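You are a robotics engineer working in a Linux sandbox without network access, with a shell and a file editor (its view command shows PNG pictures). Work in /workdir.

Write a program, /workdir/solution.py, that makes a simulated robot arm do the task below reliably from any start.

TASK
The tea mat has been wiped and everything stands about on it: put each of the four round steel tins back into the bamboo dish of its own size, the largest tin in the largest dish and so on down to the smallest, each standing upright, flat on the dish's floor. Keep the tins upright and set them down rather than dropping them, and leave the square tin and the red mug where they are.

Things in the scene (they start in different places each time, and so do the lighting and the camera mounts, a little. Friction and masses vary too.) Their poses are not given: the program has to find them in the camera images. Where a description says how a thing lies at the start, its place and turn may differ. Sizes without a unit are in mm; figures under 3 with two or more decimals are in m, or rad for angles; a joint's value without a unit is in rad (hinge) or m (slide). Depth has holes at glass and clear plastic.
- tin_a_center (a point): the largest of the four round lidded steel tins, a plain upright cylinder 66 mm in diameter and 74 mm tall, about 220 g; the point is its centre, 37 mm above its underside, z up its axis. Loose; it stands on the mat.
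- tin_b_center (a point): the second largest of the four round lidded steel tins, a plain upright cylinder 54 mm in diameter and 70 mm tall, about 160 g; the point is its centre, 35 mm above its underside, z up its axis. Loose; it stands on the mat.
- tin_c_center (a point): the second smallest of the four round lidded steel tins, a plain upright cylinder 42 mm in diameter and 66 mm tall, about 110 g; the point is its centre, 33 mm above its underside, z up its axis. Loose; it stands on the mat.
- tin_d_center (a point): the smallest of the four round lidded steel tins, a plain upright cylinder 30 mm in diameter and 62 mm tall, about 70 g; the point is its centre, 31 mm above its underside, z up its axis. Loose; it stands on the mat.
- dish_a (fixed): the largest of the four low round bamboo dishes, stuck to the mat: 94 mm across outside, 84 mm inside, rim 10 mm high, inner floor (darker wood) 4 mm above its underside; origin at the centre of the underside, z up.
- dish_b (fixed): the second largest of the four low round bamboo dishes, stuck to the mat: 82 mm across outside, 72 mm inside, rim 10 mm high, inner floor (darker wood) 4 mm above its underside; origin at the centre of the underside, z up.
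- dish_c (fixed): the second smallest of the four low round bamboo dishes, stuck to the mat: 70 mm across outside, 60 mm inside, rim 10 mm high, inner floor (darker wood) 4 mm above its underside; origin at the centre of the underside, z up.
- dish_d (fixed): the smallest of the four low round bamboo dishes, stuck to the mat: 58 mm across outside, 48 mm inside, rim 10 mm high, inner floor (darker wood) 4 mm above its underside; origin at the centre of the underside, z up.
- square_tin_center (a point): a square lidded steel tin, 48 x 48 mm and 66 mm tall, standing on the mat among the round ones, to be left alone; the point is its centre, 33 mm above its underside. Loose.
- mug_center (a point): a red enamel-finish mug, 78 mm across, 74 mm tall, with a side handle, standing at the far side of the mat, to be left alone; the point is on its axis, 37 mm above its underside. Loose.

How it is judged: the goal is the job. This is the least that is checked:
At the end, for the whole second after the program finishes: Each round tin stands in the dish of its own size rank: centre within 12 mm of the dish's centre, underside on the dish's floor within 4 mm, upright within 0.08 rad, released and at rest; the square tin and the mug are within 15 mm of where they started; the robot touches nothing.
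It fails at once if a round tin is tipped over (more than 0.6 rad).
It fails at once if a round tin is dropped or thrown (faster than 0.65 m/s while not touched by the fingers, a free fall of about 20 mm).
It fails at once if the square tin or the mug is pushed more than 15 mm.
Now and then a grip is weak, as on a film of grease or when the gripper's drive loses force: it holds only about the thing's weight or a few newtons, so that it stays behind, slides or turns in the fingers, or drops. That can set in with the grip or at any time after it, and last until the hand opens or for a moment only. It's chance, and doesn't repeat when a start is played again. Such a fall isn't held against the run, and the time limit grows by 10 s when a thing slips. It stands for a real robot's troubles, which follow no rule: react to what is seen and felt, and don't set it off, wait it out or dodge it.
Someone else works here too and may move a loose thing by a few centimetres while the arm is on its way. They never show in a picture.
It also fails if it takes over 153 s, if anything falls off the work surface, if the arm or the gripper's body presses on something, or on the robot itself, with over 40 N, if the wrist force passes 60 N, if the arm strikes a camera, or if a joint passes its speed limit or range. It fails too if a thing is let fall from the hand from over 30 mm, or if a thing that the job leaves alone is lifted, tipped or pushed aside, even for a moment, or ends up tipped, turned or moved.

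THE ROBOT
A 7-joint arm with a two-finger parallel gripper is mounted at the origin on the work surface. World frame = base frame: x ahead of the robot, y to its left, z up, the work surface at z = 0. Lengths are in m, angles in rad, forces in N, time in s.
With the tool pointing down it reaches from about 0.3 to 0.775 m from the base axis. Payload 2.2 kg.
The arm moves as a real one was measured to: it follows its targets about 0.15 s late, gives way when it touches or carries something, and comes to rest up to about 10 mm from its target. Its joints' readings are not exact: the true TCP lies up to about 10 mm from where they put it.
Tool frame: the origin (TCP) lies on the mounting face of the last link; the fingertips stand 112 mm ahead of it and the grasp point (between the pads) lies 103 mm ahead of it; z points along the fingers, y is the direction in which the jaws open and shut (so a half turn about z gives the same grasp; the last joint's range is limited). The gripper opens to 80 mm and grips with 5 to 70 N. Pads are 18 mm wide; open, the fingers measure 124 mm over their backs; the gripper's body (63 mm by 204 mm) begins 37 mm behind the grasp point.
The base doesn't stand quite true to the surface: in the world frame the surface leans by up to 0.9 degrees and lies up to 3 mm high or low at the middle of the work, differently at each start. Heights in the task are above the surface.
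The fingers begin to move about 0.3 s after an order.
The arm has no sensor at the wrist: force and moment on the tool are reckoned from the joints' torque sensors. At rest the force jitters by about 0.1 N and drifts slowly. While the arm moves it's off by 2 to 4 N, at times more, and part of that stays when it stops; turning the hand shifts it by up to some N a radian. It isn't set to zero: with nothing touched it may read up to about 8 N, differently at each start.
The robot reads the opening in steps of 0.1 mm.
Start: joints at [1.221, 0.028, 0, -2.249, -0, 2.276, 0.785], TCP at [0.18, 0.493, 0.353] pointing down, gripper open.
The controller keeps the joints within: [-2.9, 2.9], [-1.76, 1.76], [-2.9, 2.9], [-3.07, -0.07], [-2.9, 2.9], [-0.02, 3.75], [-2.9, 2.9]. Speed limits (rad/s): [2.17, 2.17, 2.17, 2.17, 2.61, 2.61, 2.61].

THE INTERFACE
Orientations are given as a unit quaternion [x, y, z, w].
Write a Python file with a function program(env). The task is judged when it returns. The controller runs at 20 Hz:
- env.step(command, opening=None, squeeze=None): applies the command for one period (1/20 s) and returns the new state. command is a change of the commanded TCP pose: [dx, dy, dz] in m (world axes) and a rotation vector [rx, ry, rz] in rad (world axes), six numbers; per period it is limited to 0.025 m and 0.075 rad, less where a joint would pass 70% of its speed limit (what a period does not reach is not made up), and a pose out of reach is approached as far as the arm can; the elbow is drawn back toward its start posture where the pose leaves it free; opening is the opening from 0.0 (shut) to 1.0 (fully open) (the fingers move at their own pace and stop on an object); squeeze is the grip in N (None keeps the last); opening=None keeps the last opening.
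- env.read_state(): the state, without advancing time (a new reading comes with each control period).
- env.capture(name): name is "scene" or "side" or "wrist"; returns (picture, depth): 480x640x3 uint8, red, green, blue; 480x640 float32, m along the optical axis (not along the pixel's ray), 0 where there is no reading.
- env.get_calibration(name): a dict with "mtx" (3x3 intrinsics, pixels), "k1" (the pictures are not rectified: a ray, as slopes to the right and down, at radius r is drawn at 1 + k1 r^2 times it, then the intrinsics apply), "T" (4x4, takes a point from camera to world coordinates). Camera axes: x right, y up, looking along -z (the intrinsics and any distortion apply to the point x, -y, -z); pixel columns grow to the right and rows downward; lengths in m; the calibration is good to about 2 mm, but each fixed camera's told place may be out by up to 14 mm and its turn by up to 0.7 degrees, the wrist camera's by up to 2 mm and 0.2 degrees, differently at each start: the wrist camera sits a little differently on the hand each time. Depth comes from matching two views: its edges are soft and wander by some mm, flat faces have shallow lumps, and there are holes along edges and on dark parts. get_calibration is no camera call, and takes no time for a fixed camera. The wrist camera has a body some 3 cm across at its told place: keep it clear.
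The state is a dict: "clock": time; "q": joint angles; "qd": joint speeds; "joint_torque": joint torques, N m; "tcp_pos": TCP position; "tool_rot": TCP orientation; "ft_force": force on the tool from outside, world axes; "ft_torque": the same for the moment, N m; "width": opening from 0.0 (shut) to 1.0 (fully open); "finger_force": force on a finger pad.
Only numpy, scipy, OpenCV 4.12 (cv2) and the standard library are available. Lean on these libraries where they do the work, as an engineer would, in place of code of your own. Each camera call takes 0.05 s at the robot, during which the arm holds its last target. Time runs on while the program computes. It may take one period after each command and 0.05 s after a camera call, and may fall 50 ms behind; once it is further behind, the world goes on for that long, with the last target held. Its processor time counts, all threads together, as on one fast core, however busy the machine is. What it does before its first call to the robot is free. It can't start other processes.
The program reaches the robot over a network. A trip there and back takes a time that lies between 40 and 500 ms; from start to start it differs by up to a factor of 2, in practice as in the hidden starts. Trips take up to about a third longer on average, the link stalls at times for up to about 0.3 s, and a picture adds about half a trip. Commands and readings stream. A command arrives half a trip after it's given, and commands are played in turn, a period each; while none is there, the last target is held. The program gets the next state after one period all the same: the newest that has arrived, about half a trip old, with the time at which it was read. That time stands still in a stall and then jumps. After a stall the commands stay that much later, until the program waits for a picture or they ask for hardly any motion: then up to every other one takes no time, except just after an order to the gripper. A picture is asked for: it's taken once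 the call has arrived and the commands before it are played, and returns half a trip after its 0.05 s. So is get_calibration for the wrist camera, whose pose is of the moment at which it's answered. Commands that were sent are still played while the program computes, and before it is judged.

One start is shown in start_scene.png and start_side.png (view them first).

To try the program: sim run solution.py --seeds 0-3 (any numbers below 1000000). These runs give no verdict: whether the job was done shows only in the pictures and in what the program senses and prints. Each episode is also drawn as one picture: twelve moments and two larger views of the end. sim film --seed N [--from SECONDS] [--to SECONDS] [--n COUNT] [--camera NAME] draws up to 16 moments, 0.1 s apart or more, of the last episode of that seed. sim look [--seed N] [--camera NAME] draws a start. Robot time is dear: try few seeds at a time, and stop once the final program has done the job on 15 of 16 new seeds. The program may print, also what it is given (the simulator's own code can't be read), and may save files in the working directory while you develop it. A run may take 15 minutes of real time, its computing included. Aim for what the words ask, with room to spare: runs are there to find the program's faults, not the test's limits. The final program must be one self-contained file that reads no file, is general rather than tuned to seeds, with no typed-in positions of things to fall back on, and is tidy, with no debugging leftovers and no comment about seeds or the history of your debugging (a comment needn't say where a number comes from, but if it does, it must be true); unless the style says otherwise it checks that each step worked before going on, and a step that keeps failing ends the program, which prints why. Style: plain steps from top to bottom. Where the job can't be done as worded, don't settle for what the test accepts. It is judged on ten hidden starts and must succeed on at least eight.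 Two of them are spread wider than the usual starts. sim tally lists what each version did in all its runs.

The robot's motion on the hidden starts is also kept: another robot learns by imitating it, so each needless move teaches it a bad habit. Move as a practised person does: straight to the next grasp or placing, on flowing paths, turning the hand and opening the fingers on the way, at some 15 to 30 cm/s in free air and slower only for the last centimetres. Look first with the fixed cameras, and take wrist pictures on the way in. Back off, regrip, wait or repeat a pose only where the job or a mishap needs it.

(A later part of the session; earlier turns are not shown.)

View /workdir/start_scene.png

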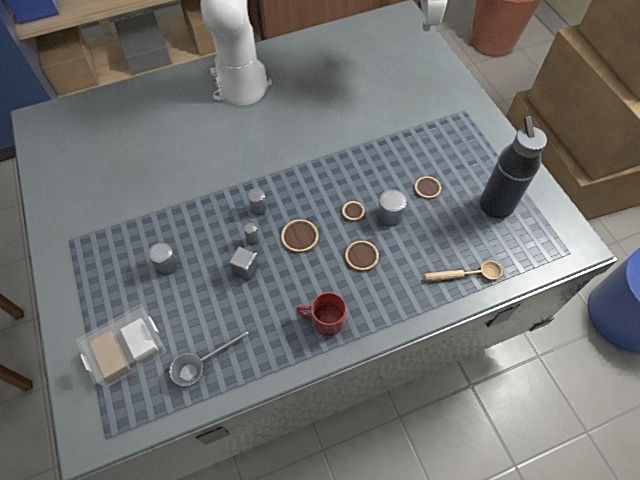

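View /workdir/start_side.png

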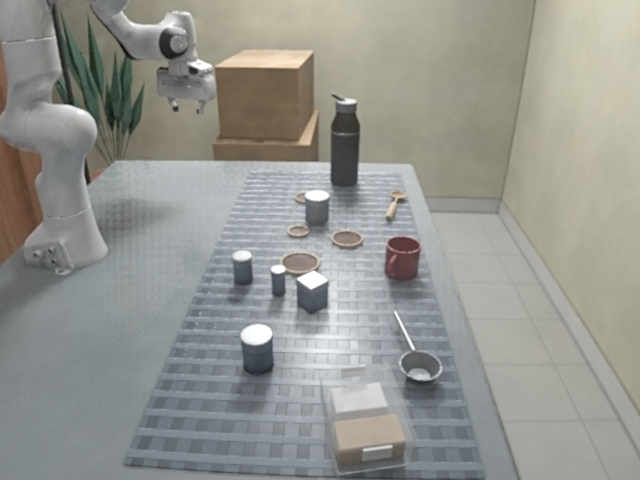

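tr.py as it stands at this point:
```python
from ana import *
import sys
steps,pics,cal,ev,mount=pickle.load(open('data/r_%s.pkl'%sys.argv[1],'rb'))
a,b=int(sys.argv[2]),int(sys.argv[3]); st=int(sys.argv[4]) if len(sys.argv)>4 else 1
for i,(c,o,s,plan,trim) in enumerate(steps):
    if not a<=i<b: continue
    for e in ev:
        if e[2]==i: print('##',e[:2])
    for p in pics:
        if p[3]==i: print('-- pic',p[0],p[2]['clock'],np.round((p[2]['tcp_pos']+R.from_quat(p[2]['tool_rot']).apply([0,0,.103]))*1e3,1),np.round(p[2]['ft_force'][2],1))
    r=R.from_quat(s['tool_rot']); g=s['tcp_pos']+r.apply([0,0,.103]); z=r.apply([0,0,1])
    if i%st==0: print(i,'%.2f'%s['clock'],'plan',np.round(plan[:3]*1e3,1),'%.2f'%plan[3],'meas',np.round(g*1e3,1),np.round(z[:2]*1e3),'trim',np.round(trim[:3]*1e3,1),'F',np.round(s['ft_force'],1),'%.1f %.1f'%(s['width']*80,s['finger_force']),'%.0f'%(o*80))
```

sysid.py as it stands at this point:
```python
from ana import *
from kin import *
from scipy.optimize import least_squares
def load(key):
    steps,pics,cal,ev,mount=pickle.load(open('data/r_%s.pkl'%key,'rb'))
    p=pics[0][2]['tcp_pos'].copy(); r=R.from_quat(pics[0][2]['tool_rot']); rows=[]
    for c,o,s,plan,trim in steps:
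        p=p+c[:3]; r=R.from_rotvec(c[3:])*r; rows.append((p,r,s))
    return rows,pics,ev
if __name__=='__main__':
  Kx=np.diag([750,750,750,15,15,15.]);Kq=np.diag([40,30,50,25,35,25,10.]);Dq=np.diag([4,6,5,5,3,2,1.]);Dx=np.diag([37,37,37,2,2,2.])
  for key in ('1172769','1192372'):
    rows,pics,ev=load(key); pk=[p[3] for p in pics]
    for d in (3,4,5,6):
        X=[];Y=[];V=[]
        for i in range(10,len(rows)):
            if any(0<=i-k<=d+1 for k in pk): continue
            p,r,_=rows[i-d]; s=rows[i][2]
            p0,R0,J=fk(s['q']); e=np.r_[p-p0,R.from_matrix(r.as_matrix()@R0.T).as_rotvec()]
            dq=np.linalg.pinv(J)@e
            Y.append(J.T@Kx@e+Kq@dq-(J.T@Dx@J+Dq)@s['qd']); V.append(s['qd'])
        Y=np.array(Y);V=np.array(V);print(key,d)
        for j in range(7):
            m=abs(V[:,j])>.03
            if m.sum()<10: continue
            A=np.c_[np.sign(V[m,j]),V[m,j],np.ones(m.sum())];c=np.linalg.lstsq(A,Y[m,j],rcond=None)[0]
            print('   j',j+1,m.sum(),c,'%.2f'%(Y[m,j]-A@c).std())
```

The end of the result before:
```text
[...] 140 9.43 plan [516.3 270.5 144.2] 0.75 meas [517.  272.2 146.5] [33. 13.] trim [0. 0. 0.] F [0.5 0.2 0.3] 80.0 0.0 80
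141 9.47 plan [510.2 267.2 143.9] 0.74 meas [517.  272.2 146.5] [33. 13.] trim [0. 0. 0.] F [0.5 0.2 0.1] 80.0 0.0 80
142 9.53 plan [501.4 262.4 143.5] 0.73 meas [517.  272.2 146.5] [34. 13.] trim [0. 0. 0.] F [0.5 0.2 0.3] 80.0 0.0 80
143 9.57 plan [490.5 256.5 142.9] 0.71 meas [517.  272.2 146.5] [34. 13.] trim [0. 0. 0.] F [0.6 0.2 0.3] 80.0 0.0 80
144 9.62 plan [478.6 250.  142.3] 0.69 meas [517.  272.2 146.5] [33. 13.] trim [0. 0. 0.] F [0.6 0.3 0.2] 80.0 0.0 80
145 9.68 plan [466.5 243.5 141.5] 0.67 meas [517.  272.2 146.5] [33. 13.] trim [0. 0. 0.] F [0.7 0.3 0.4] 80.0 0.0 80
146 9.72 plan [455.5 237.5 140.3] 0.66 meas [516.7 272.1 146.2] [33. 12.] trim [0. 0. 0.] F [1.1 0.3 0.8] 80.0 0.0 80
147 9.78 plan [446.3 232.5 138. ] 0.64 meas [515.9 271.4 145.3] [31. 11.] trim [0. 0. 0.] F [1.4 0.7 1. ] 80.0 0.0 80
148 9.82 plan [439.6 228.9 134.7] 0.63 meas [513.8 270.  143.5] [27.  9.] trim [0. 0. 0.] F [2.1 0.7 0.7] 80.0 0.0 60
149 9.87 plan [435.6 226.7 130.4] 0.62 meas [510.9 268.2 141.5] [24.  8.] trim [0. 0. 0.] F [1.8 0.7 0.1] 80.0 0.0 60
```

```bash
cd /workdir; python3 tr.py 1186228 250 300 2 | cut -c1-175;  python3 tr.py 1186228 395 428 | cut -c1-175
```

```bash
cd /workdir; sim film --seed 2 --from 26.8 --to 28.3 --n 12 --camera side; sim film --seed 3 --from 5.9 --to 7.1 --n 12 --camera wrist
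```

```text
250 16.65 plan [ 605.2 -142.3  127.4] 0.04 meas [ 638.  -124.4   66.2] [50. -5.] trim [0. 0. 0.] F [-0.8 -0.9 -4.6] 80.0 0.0 80
252 16.75 plan [ 581.2 -154.8  133. ] -0.01 meas [ 640.1 -124.7   80.7] [54. -4.] trim [0. 0. 0.] F [-1.5 -2.5 -5.1] 80.0 0.0 80
254 16.85 plan [ 559.2 -166.3  136.6] -0.06 meas [ 640.7 -125.9  101.6] [54. -2.] trim [0. 0. 0.] F [-0.  -1.5 -3.5] 80.0 0.0 80
256 16.95 plan [ 545.5 -173.5  134. ] -0.09 meas [ 633.8 -130.5  119. ] [51.  1.] trim [0. 0. 0.] F [ 0.7 -1.3 -1.6] 80.0 0.0 80
258 17.04 plan [ 541.2 -175.7  126.4] -0.09 meas [ 618.4 -140.6  126.8] [44. -1.] trim [0. 0. 0.] F [-0.1 -0.9 -3.5] 80.0 0.0 80
260 17.15 plan [ 541.  -175.9  120.2] -0.09 meas [ 591.  -156.8  129.6] [22. -1.] trim [0. 0. 0.] F [-2.1 -1.3 -4.5] 80.0 0.0 80
262 17.25 plan [ 541.  -175.9  117.7] -0.09 meas [ 566.5 -170.2  131.8] [10. -2.] trim [0. 0. 0.] F [-1.2 -3.  -3.6] 80.0 0.0 80
264 17.35 plan [ 541.  -175.9  117.2] -0.09 meas [ 548.  -177.   132.4] [ 7. -2.] trim [0. 0. 0.] F [-2.9 -1.6 -1.9] 80.0 0.0 80
266 17.45 plan [ 541.  -175.9  117.1] -0.09 meas [ 539.  -177.1  127.9] [ 9. -3.] trim [0. 0. 0.] F [-0.6 -1.2 -4.5] 80.0 0.0 80
## ('grasp', ['a'])
-- pic wrist 17.9417 [ 537.7 -174.7  114. ] -3.2
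268 17.99 plan [ 537.9 -174.8  113.9] -0.08 meas [ 537.8 -174.7  114.1] [18. -8.] trim [ 3.3 -1.1  3.1] F [-1.2 -1.6 -3.2] 80.0 0.0 80
270 18.09 plan [ 539.8 -176.   112.4] -0.08 meas [ 537.8 -174.7  114. ] [18. -8.] trim [ 3.3 -1.1  3.1] F [-1.1 -1.7 -3.2] 80.0 0.0 80
272 18.19 plan [ 544.7 -178.9  107. ] -0.08 meas [ 537.8 -174.7  114.1] [18. -8.] trim [ 3.3 -1.1  3.1] F [-1.1 -1.7 -3.1] 80.0 0.0 80
274 18.28 plan [ 549.2 -181.6   96.9] -0.08 meas [ 537.8 -174.7  114.1] [18. -8.] trim [ 3.2 -1.1  3.1] F [-1.1 -1.6 -3.1] 80.0 0.0 80
276 18.39 plan [ 550.7 -182.5   83.8] -0.08 meas [ 537.9 -174.7  114.1] [19. -8.] trim [ 3.3 -1.2  3.1] F [-1.4 -1.5 -3.3] 80.0 0.0 80
278 18.49 plan [ 550.7 -182.5   70.8] -0.08 meas [ 540.2 -175.5  114.8] [22. -9.] trim [ 3.6 -1.4  3.1] F [-2.  -1.  -3.2] 80.0 0.0 80
280 18.59 plan [ 550.7 -182.5   61.9] -0.08 meas [ 545.  -177.9  112.9] [ 24. -11.] trim [ 4.1 -1.8  3.1] F [-1.8 -0.5 -2.6] 80.0 0.0 80
282 18.68 plan [ 550.7 -182.5   58.7] -0.08 meas [ 548.4 -180.4  105.4] [ 20. -11.] trim [ 4.5 -2.3  3.1] F [-0.1 -2.1 -1.5] 80.0 0.0 80
284 18.79 plan [ 550.7 -182.5   58.4] -0.08 meas [ 550.4 -182.4   89.8] [ 15. -10.] trim [ 4.7 -2.4  3.1] F [-0.4 -0.7 -2. ] 80.0 0.0 80
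-- pic scene 19.275 [ 557.5 -185.3   58.2] -3.4
286 19.32 plan [ 550.7 -182.5   58.4] -0.08 meas [ 557.7 -185.4   58.4] [ 19. -12.] trim [ 4.7 -2.4  3.1] F [-1.9 -0.1 -3.4] 80.0 0.0 0
288 19.43 plan [ 550.7 -182.5   58.4] -0.08 meas [ 557.8 -185.3   58.4] [ 19. -12.] trim [ 4.7 -2.4  3.1] F [-1.8 -0.3 -3.6] 75.9 0.0 0
290 19.52 plan [ 550.7 -182.5   58.4] -0.08 meas [ 557.9 -185.    58.4] [ 19. -12.] trim [ 4.7 -2.4  3.1] F [-1.8  0.1 -3.7] 67.6 0.2 0
## ('carry', ['a'])
292 19.62 plan [ 555.5 -184.9   61.8] -0.09 meas [ 557.9 -184.8   58.4] [ 19. -12.] trim [0. 0. 0.] F [-2.  -0.1 -4.2] 64.9 35.0 0
294 19.72 plan [ 555.5 -184.9   65.8] -0.09 meas [ 557.9 -184.8   58.4] [ 19. -12.] trim [0. 0. 0.] F [-2.  -0.2 -4. ] 64.9 35.0 0
296 19.82 plan [ 555.1 -184.    77.3] -0.09 meas [ 557.9 -184.9   58.4] [ 19. -11.] trim [0. 0. 0.] F [-2.1 -0.1 -3.4] 64.9 35.0 0
298 19.93 plan [ 552.4 -176.8   91.1] -0.10 meas [ 557.9 -184.9   58.3] [ 19. -11.] trim [0. 0. 0.] F [-2.2 -0.1 -2.8] 64.9 35.0 0
395 26.10 plan [ 403.7 -201.7   52.5] -0.24 meas [ 401.5 -200.8   82.7] [15. -4.] trim [ 2.3 -3.2  3.8] F [-0.2 -2.6 -2.6] 60.0 0.0 0
-- pic scene 26.5417 [ 404.3 -203.    52.4] -4.2
396 26.59 plan [ 403.7 -201.7   52.5] -0.24 meas [ 404.6 -203.2   52.5] [18. -6.] trim [ 2.3 -3.2  3.8] F [-2.9 -3.  -4.2] 60.0 0.0 0
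397 26.64 plan [ 403.7 -201.7   52.5] -0.24 meas [ 404.8 -203.3   52.6] [19. -6.] trim [ 2.3 -3.2  3.8] F [-3.  -3.2 -4.3] 59.3 0.0 0
398 26.69 plan [ 403.7 -201.7   52.5] -0.24 meas [ 404.8 -203.2   52.6] [19. -6.] trim [ 2.3 -3.2  3.8] F [-3.1 -3.2 -4.3] 55.9 0.0 0
399 26.74 plan [ 403.7 -201.7   52.5] -0.24 meas [ 404.8 -203.2   52.6] [19. -6.] trim [ 2.3 -3.2  3.8] F [-3.1 -3.3 -4.4] 51.7 0.0 0
400 26.78 plan [ 403.7 -201.7   52.5] -0.24 meas [ 404.8 -203.1   52.6] [19. -6.] trim [ 2.3 -3.2  3.8] F [-3.1 -3.4 -4.2] 47.6 0.0 0
401 26.84 plan [ 403.7 -201.7   52.5] -0.24 meas [ 404.8 -203.1   52.6] [19. -6.] trim [ 2.3 -3.2  3.8] F [-3.1 -3.4 -4.1] 41.9 0.0 0
402 26.88 plan [ 403.7 -201.7   52.5] -0.24 meas [ 404.9 -203.1   52.6] [19. -6.] trim [ 2.3 -3.2  3.8] F [-3.2 -3.4 -4.2] 37.8 0.0 0
403 26.94 plan [ 403.7 -201.7   52.5] -0.24 meas [ 404.9 -203.    52.6] [19. -5.] trim [ 2.3 -3.2  3.8] F [-3.2 -3.2 -4.1] 32.1 0.0 0
404 26.99 plan [ 403.7 -201.7   52.5] -0.24 meas [ 404.9 -202.9   52.6] [19. -5.] trim [ 2.3 -3.2  3.8] F [-3.3 -3.4 -3.8] 29.1 35.0 0
## ('carry', ['d'])
405 27.04 plan [ 406.  -204.8   56.5] -0.23 meas [ 404.9 -202.9   52.6] [19. -5.] trim [0. 0. 0.] F [-3.2 -3.3 -3.7] 29.1 35.0 0
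406 27.09 plan [ 406.  -204.8   57.7] -0.23 meas [ 404.9 -203.    52.6] [19. -5.] trim [0. 0. 0.] F [-3.2 -3.3 -3.3] 29.1 35.0 0
407 27.13 plan [ 406.  -204.8   60.6] -0.23 meas [ 404.9 -202.9   52.6] [19. -5.] trim [0. 0. 0.] F [-3.2 -3.3 -3. ] 29.1 35.0 0
408 27.19 plan [ 406.1 -204.7   65.5] -0.23 meas [ 404.9 -202.9   52.6] [19. -4.] trim [0. 0. 0.] F [-3.1 -3.3 -3.6] 29.5 11.0 0
409 27.23 plan [ 406.3 -203.9   72.5] -0.23 meas [ 404.9 -202.9   52.5] [20. -4.] trim [0. 0. 0.] F [-3.1 -3.5 -3.7] 29.6 5.8 0
410 27.29 plan [ 407.  -201.7   80.8] -0.23 meas [ 404.9 -202.9   52.5] [20. -4.] trim [0. 0. 0.] F [-3.1 -3.5 -3.7] 29.6 5.2 0
411 27.34 plan [ 408.4 -197.3   89.4] -0.23 meas [ 404.9 -202.9   52.5] [20. -3.] trim [0. 0. 0.] F [-3.2 -3.4 -3.8] 29.6 5.1 0
412 27.39 plan [ 410.6 -190.5   97.8] -0.24 meas [ 404.9 -202.9   52.5] [20. -3.] trim [0. 0. 0.] F [-3.1 -3.4 -3.8] 29.6 5.1 0
413 27.44 plan [ 413.5 -181.4  105.5] -0.24 meas [ 404.9 -203.    52.5] [20. -3.] trim [0. 0. 0.] F [-3.1 -3.4 -4.3] 29.6 5.1 0
414 27.49 plan [ 416.8 -170.9  112.9] -0.24 meas [ 405.2 -203.1   53. ] [21. -4.] trim [0. 0. 0.] F [-3.4 -3.2 -5.6] 29.6 5.1 0
415 27.52 plan [ 420.4 -159.6  120.2] -0.25 meas [ 405.7 -203.3   53.9] [23. -4.] trim [0. 0. 0.] F [-3.1 -3.2 -5.6] 29.6 5.1 0
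416 27.59 plan [ 424.1 -148.1  127.4] -0.25 meas [ 406.8 -203.5   58.1] [25. -4.] trim [0. 0. 0.] F [-3.3 -3.1 -6. ] 29.6 5.1 0
417 27.64 plan [ 427.7 -136.7  134.5] -0.25 meas [ 408.  -203.4   63.6] [26. -2.] trim [0. 0. 0.] F [-2.4 -2.8 -5.3] 29.6 5.1 0
418 27.69 plan [ 431.4 -125.2  141.5] -0.26 meas [ 409.8 -202.6   71.2] [27.  0.] trim [0. 0. 0.] F [-1.6 -2.  -5.4] 29.4 5.1 0
419 27.74 plan [ 435.1 -113.5  147.9] -0.26 meas [ 412.2 -200.2   80.4] [29.  3.] trim [0. 0. 0.] F [-1.8 -2.1 -4.5] 23.9 0.0 0
420 27.78 plan [ 437.9 -104.8  152.6] -0.26 meas [ 414.6 -196.2   88.8] [30.  5.] trim [0. 0. 0.] F [-1.4 -3.9 -3.3] 15.7 0.0 0
421 27.84 plan [439.8 -99.  155.8] -0.26 meas [ 418.6 -186.6  100.6] [31.  8.] trim [0. 0. 0.] F [-3.3 -4.6 -3.9] 5.4 0.0 0
422 27.89 plan [440.7 -96.  157.4] -0.26 meas [ 422.3 -175.2  110.1] [31. 10.] trim [0. 0. 0.] F [-2.  -3.8 -2.2] 1.9 0.0 0
## ('find_again', ['d'])
423 27.94 plan [440.7 -96.  157.4] -0.26 meas [ 426.1 -161.9  118.9] [31. 11.] trim [0. 0. 0.] F [-2.1 -1.5 -3.7] 0.7 0.0 60
424 27.99 plan [440.7 -96.  157.4] -0.26 meas [ 429.7 -147.8  127. ] [30. 12.] trim [0. 0. 0.] F [-0.3 -1.6 -3.6] 0.4 0.0 60
425 28.03 plan [440.7 -96.  157.4] -0.26 meas [ 432.5 -136.3  133.3] [30. 13.] trim [0. 0. 0.] F [-0.2 -0.6 -4.4] 0.4 0.0 60
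426 28.09 plan [440.7 -96.  157.4] -0.26 meas [ 436.1 -121.   141.4] [29. 13.] trim [0. 0. 0.] F [-0.9 -0.7 -3.9] 0.4 0.0 60
427 28.14 plan [440.7 -96.  157.4] -0.26 meas [ 438.8 -109.3  147.8] [29. 13.] trim [0. 0. 0.] F [-0.1  0.1 -2.3] 0.4 0.0 60
```

```text
picture: /workdir/pics/part_0_2.png
picture: /workdir/pics/part_1_3.png
```

View /workdir/pics/part_1_3.png

View /workdir/pics/part_0_2.png

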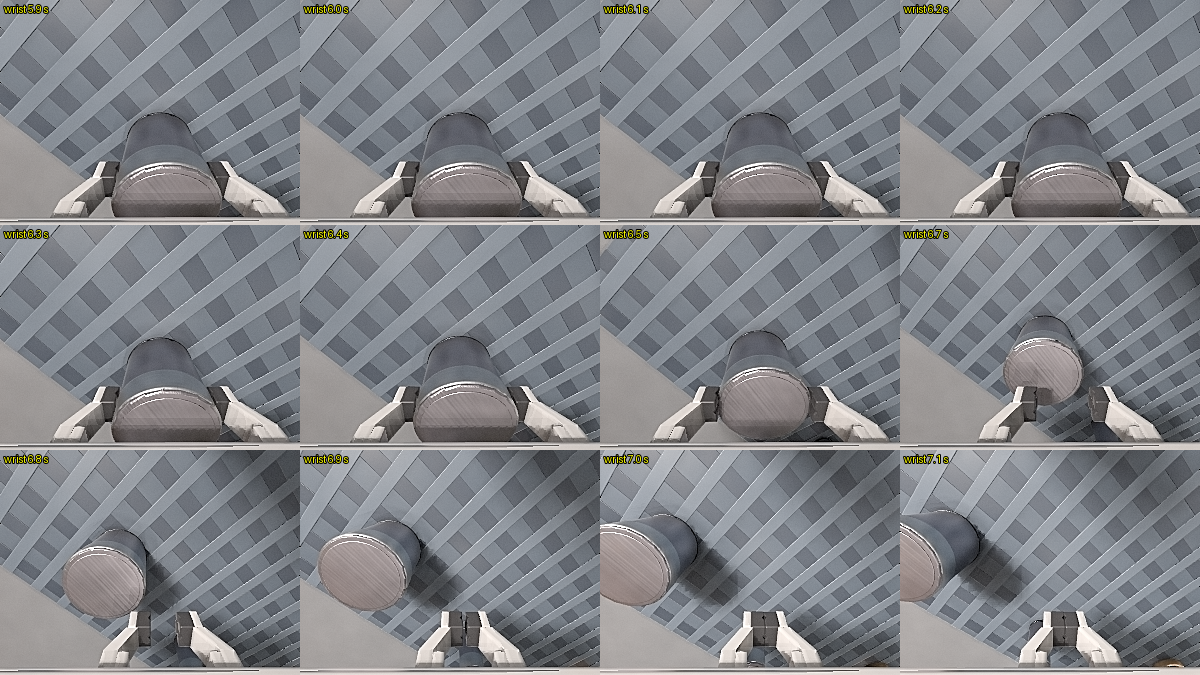

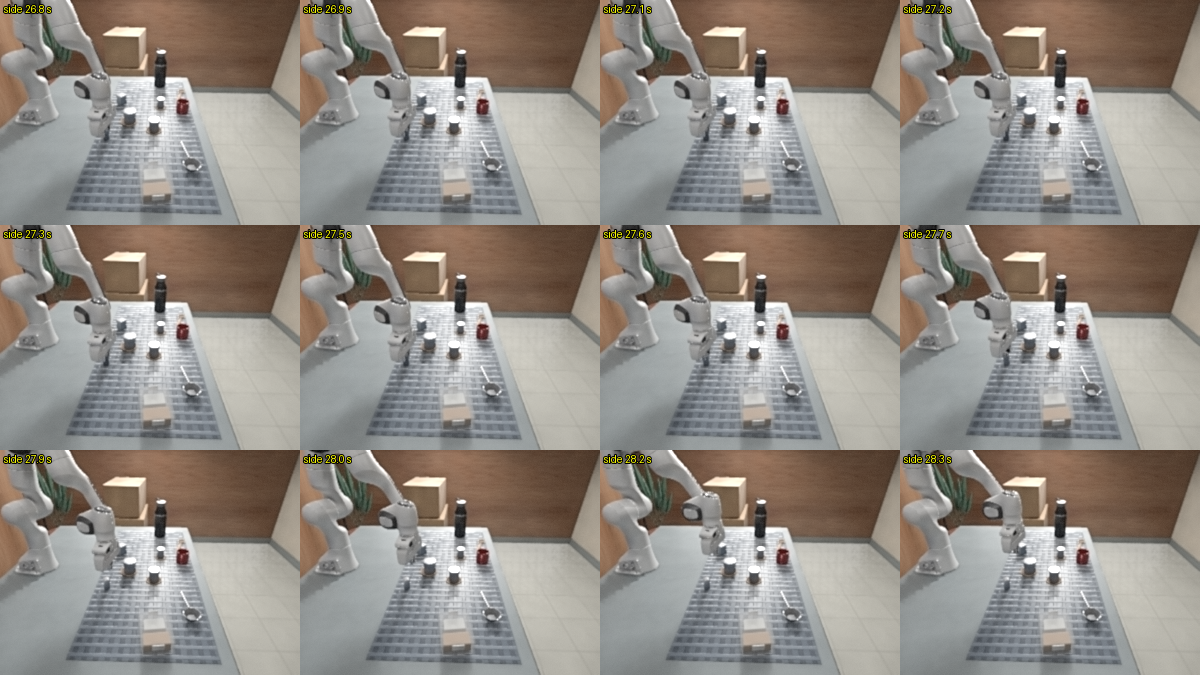

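```bash
cd /workdir; cat > sysid2.py <<'E'
from sysid import *
import sys
Kx=np.diag([750,750,750,15,15,15.]);Kq=np.diag([40,30,50,25,35,25,10.])
for key in sys.argv[1:]:
    rows,pics,ev=load(key); print(key)
    for n,_,s,k in pics[1:]:
        e_=[e for e in ev if e[2]<=k and e[0] not in('is_seated','tin_in_hand') and e[3]<=[p[3] for p in pics].index(k)][-1]
        if e_[0] in('let_go',): continue
        p,r,_=rows[k-1]
        if k+2<len(rows): s=rows[k+1][2]
        p0,R0,J=fk(s['q']); e=np.r_[p-p0,R.from_matrix(r.as_matrix()@R0.T).as_rotvec()]
        tau=J.T@Kx@e+Kq@np.linalg.pinv(J)@e
        # last direction of travel of each joint
        Q=np.array([x[2]['q'] for x in rows[max(0,k-25):k]]+[s['q']]); last=[]
        for j in (1,3,5):
            d=Q[-1,j]-Q[::-1,j]; i=np.argmax(abs(d)>.004); last.append(int(np.sign(d[i])) if abs(d[i])>.004 else 0)
        print('  %-10s'%e_[0],e_[1],'r %.2f'%np.hypot(*p0[:2]),np.round(tau[[1,3,5]],2),last,np.round((Q[-1]-Q[-8])[[1,3,5]]*1e3), 'others',np.round(tau[[0,2,4,6]],2))
E
python3 sysid2.py 1172769 1192372 1186228 1174178
```

```text
1172769
  reach_over ['d'] r 0.58 [-0.28  0.94  0.78] [1, 1, 1] [156.  92.  59.] others [-0.36  0.71  0.85 -0.27]
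  grasp      ['d'] r 0.59 [0.34 0.85 0.76] [1, 1, 1] [131.  19. 147.] others [-0.8   1.02  0.68 -0.4 ]
  set_down   ['d'] r 0.54 [-0.62  1.29  0.89] [1, 1, 1] [192. 130.  22.] others [-0.94  0.07  0.65 -0.29]
  reach_over ['b'] r 0.68 [ 0.12  1.01 -0.78] [1, 1, -1] [ 221.  314. -113.] others [-0.84 -1.22 -0.22  0.22]
  grasp      ['b'] r 0.68 [0.56 1.06 0.68] [1, 1, 1] [110.  41.  14.] others [-0.73 -0.76  0.07  0.15]
  set_down   ['b'] r 0.66 [-1.57  1.63  0.75] [1, 1, 1] [128.  28. 108.] others [ 0.46 -0.52 -0.55  0.17]
  set_down   ['b'] r 0.67 [ 3.91 -0.3   0.85] [1, 1, 1] [4. 2. 0.] others [ 0.47 -0.65 -0.37  0.3 ]
  reach_over ['a'] r 0.49 [0.27 1.06 0.99] [1, -1, 1] [ -75. -168.  122.] others [-0.67  0.4   0.98 -0.37]
  grasp      ['a'] r 0.49 [-0.34  0.94  0.9 ] [1, 1, 1] [133.   6. 125.] others [-1.39  0.67  0.87 -0.42]
  set_down   ['a'] r 0.47 [-0.54  1.55  1.11] [1, 1, 1] [26. -6.  7.] others [ 0.21 -0.71 -0.68  0.21]
  reach_over ['c'] r 0.59 [-0.35  1.03 -0.4 ] [1, 1, -1] [180. 213. -58.] others [-1.31  0.11  0.98 -0.24]
  grasp      ['c'] r 0.59 [0.03 1.03 0.82] [1, 1, 1] [112.  15.  49.] others [-1.47  0.53  0.85 -0.41]
  set_down   ['c'] r 0.53 [-0.8   1.41  0.89] [1, 1, 1] [146.  13. 122.] others [-1.18  0.12  0.88 -0.31]
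  set_down   ['c'] r 0.53 [ 4.56 -0.67  0.68] [1, 1, 1] [2. 0. 5.] others [-0.68 -0.51  0.06 -0.02]
1192372
  reach_over ['d'] r 0.54 [-0.25  0.92  0.8 ] [1, 1, 1] [125.  54.  66.] others [-0.61  0.4   0.94 -0.28]
  grasp      ['d'] r 0.54 [0.01 0.91 0.84] [1, 1, 1] [125.  -3. 149.] others [-0.9   0.99  0.73 -0.41]
  set_down   ['d'] r 0.49 [-1.03  1.27  0.92] [1, 1, 1] [187.  76.  87.] others [-1.07  0.07  0.81 -0.35]
  reach_over ['b'] r 0.59 [-0.41  1.16 -0.51] [1, 1, -1] [163. 180. -48.] others [-0.99 -0.6   0.61  0.22]
  grasp      ['b'] r 0.59 [0.27 1.07 0.67] [1, 1, 1] [117.  39.  47.] others [-0.49 -0.68  0.04  0.13]
  set_down   ['b'] r 0.54 [-1.18  1.35  0.91] [1, 1, 1] [158.  54. 101.] others [ 0.6  -0.52 -0.73  0.21]
  reach_over ['a'] r 0.44 [0.17 1.14 1.03] [1, -1, 1] [-35. -90.  62.] others [-0.18  0.31  0.92 -0.44]
  grasp      ['a'] r 0.44 [-0.22  0.94  0.93] [1, 1, 1] [156.   6. 151.] others [-1.06  0.83  0.82 -0.41]
  set_down   ['a'] r 0.64 [-2.39  1.98 -0.14] [1, 1, -1] [208. 182.  -1.] others [0.54 0.62 0.44 0.31]
  reach_over ['c'] r 0.70 [ 0.26  1.15 -0.76] [1, 1, -1] [129. 153. -36.] others [-1.24  0.18  0.69 -0.26]
  grasp      ['c'] r 0.70 [0.68 1.13 0.68] [1, 1, 1] [95. 22. 51.] others [-1.53  0.27  0.74 -0.28]
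  set_down   ['c'] r 0.46 [0.02 1.51 1.03] [1, 1, 1] [-12. -84.  93.] others [-1.32 -0.12  1.05 -0.37]
1186228
  reach_over ['c'] r 0.63 [-0.36  1.07  0.9 ] [1, 1, 1] [137. 108.  20.] others [-0.27  0.6   0.6  -0.21]
  grasp      ['c'] r 0.62 [0.27 0.88 0.77] [1, 1, 1] [106. -17. 159.] others [-0.74  0.76  0.39 -0.43]
  set_down   ['c'] r 0.69 [-0.47  1.53  0.89] [1, 1, 1] [ 99. 103. -12.] others [-0.51  0.05  0.65  0.22]
  reach_over ['b'] r 0.72 [0.42 1.1  0.79] [1, 1, 1] [ 91.  98. -20.] others [-0.49 -0.62  0.02  0.2 ]
  grasp      ['b'] r 0.70 [0.3  1.05 0.76] [1, 1, 1] [ 75. -36. 117.] others [-0.6  -0.57  0.13  0.16]
  set_down   ['b'] r 0.65 [-1.35  1.68  1.18] [1, -1, 1] [ -6. -78.  82.] others [-1.3  -0.16  0.76 -0.04]
  reach_over ['a'] r 0.56 [-0.05  1.    1.01] [1, -1, 1] [ -49. -141.   97.] others [-0.41 -0.28  0.45  0.23]
  grasp      ['a'] r 0.59 [-0.03  1.04  0.77] [1, 1, 1] [162.  86.  72.] others [-0.96 -0.19  0.58  0.06]
  set_down   ['a'] r 0.50 [-1.17  1.93  1.19] [1, -1, 1] [ -1. -86. 100.] others [-0.27 -1.21 -0.45  0.21]
  reach_over ['d'] r 0.45 [-0.14  1.19  1.02] [1, -1, 1] [ 32. -38.  68.] others [-0.96 -0.18  1.04 -0.42]
  grasp      ['d'] r 0.45 [-0.21  1.08  0.92] [1, 1, 1] [177.  23. 153.] others [-1.54  0.56  0.78 -0.41]
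  find_again ['d'] r 0.45 [-0.99 -0.13 -0.4 ] [-1, -1, -1] [-0.  0. -0.] others [-0.51 -0.52 -0.82  0.26]
  reach_over ['d'] r 0.45 [-0.04  1.17  1.  ] [1, 1, 1] [102.  12.  90.] others [-0.49 -0.09  0.37 -0.39]
  grasp      ['d'] r 0.46 [-0.35  1.09  0.93] [1, 1, 1] [199.  58. 139.] others [-1.62  0.54  0.83 -0.41]
  set_down   ['d'] r 0.49 [-1.    1.33  1.17] [1, 1, 1] [202.  55. 140.] others [ 0.35 -0.67 -0.55  0.27]
1174178
  reach_over ['a'] r 0.60 [-0.36  1.04  0.94] [1, 1, 1] [127.  77.  46.] others [-0.3   0.69  0.72 -0.24]
  reach_over ['a'] r 0.61 [0.22 0.99 0.87] [1, 1, 1] [37. 17. 45.] others [ 0.13 -0.35 -0.17  0.19]
  grasp      ['a'] r 0.61 [0.16 0.9  0.78] [1, 1, 1] [114.  13. 109.] others [ 0.14 -0.02  0.08  0.13]
  find_again ['a'] r 0.58 [-0.73 -0.01 -0.39] [-1, -1, -1] [-98. -12. -84.] others [-0.06 -0.37 -0.38 -0.02]
  reach_over ['d'] r 0.48 [0.17 1.01 1.01] [1, -1, 1] [ -72. -196.  140.] others [ 0.19 -0.21 -0.28  0.22]
  grasp      ['d'] r 0.50 [-0.19  0.87  0.88] [1, 1, 1] [189.  65. 129.] others [-0.15  0.01  0.27  0.13]
  set_down   ['d'] r 0.51 [-0.35  1.19  0.97] [1, 1, 1] [100.  54.  33.] others [-0.93  0.42  0.73 -0.28]
  reach_over ['b'] r 0.50 [-0.09  1.16  0.9 ] [1, 1, 1] [79. 33. 33.] others [-0.94 -0.01  0.79 -0.32]
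  grasp      ['b'] r 0.49 [0.01 1.08 0.87] [1, 1, 1] [139. -10. 161.] others [-1.52  0.48  0.66 -0.41]
  set_down   ['b'] r 0.48 [-0.56  1.48  1.02] [1, 1, 1] [75. 23. 47.] others [-0.65 -1.45 -0.27  0.19]
  reach_over ['c'] r 0.61 [-0.21  1.15  0.82] [1, 1, -1] [166. 193. -59.] others [-0.86 -0.12  0.64 -0.01]
  grasp      ['c'] r 0.60 [0.19 1.08 0.79] [1, 1, 1] [ 99. -24. 133.] others [-1.38  0.16  0.57 -0.29]
  set_down   ['c'] r 0.71 [-0.56  1.64  0.91] [1, 1, -1] [128. 152. -33.] others [ 0.6  -0.38 -0.5   0.13]
  reach_over ['a'] r 0.61 [-0.51  1.15  1.09] [1, -1, 1] [ 34. -24.  61.] others [ 0.56 -0.16 -0.61  0.06]
  grasp      ['a'] r 0.61 [-0.05  0.95  0.83] [1, 1, 1] [124.  50.  84.] others [ 0.58 -0.17 -0.06  0.34]
  set_down   ['a'] r 0.68 [-1.4   2.12  1.06] [1, 1, 1] [133. 120.   4.] others [-1.22  0.29  0.71 -0.27]
```

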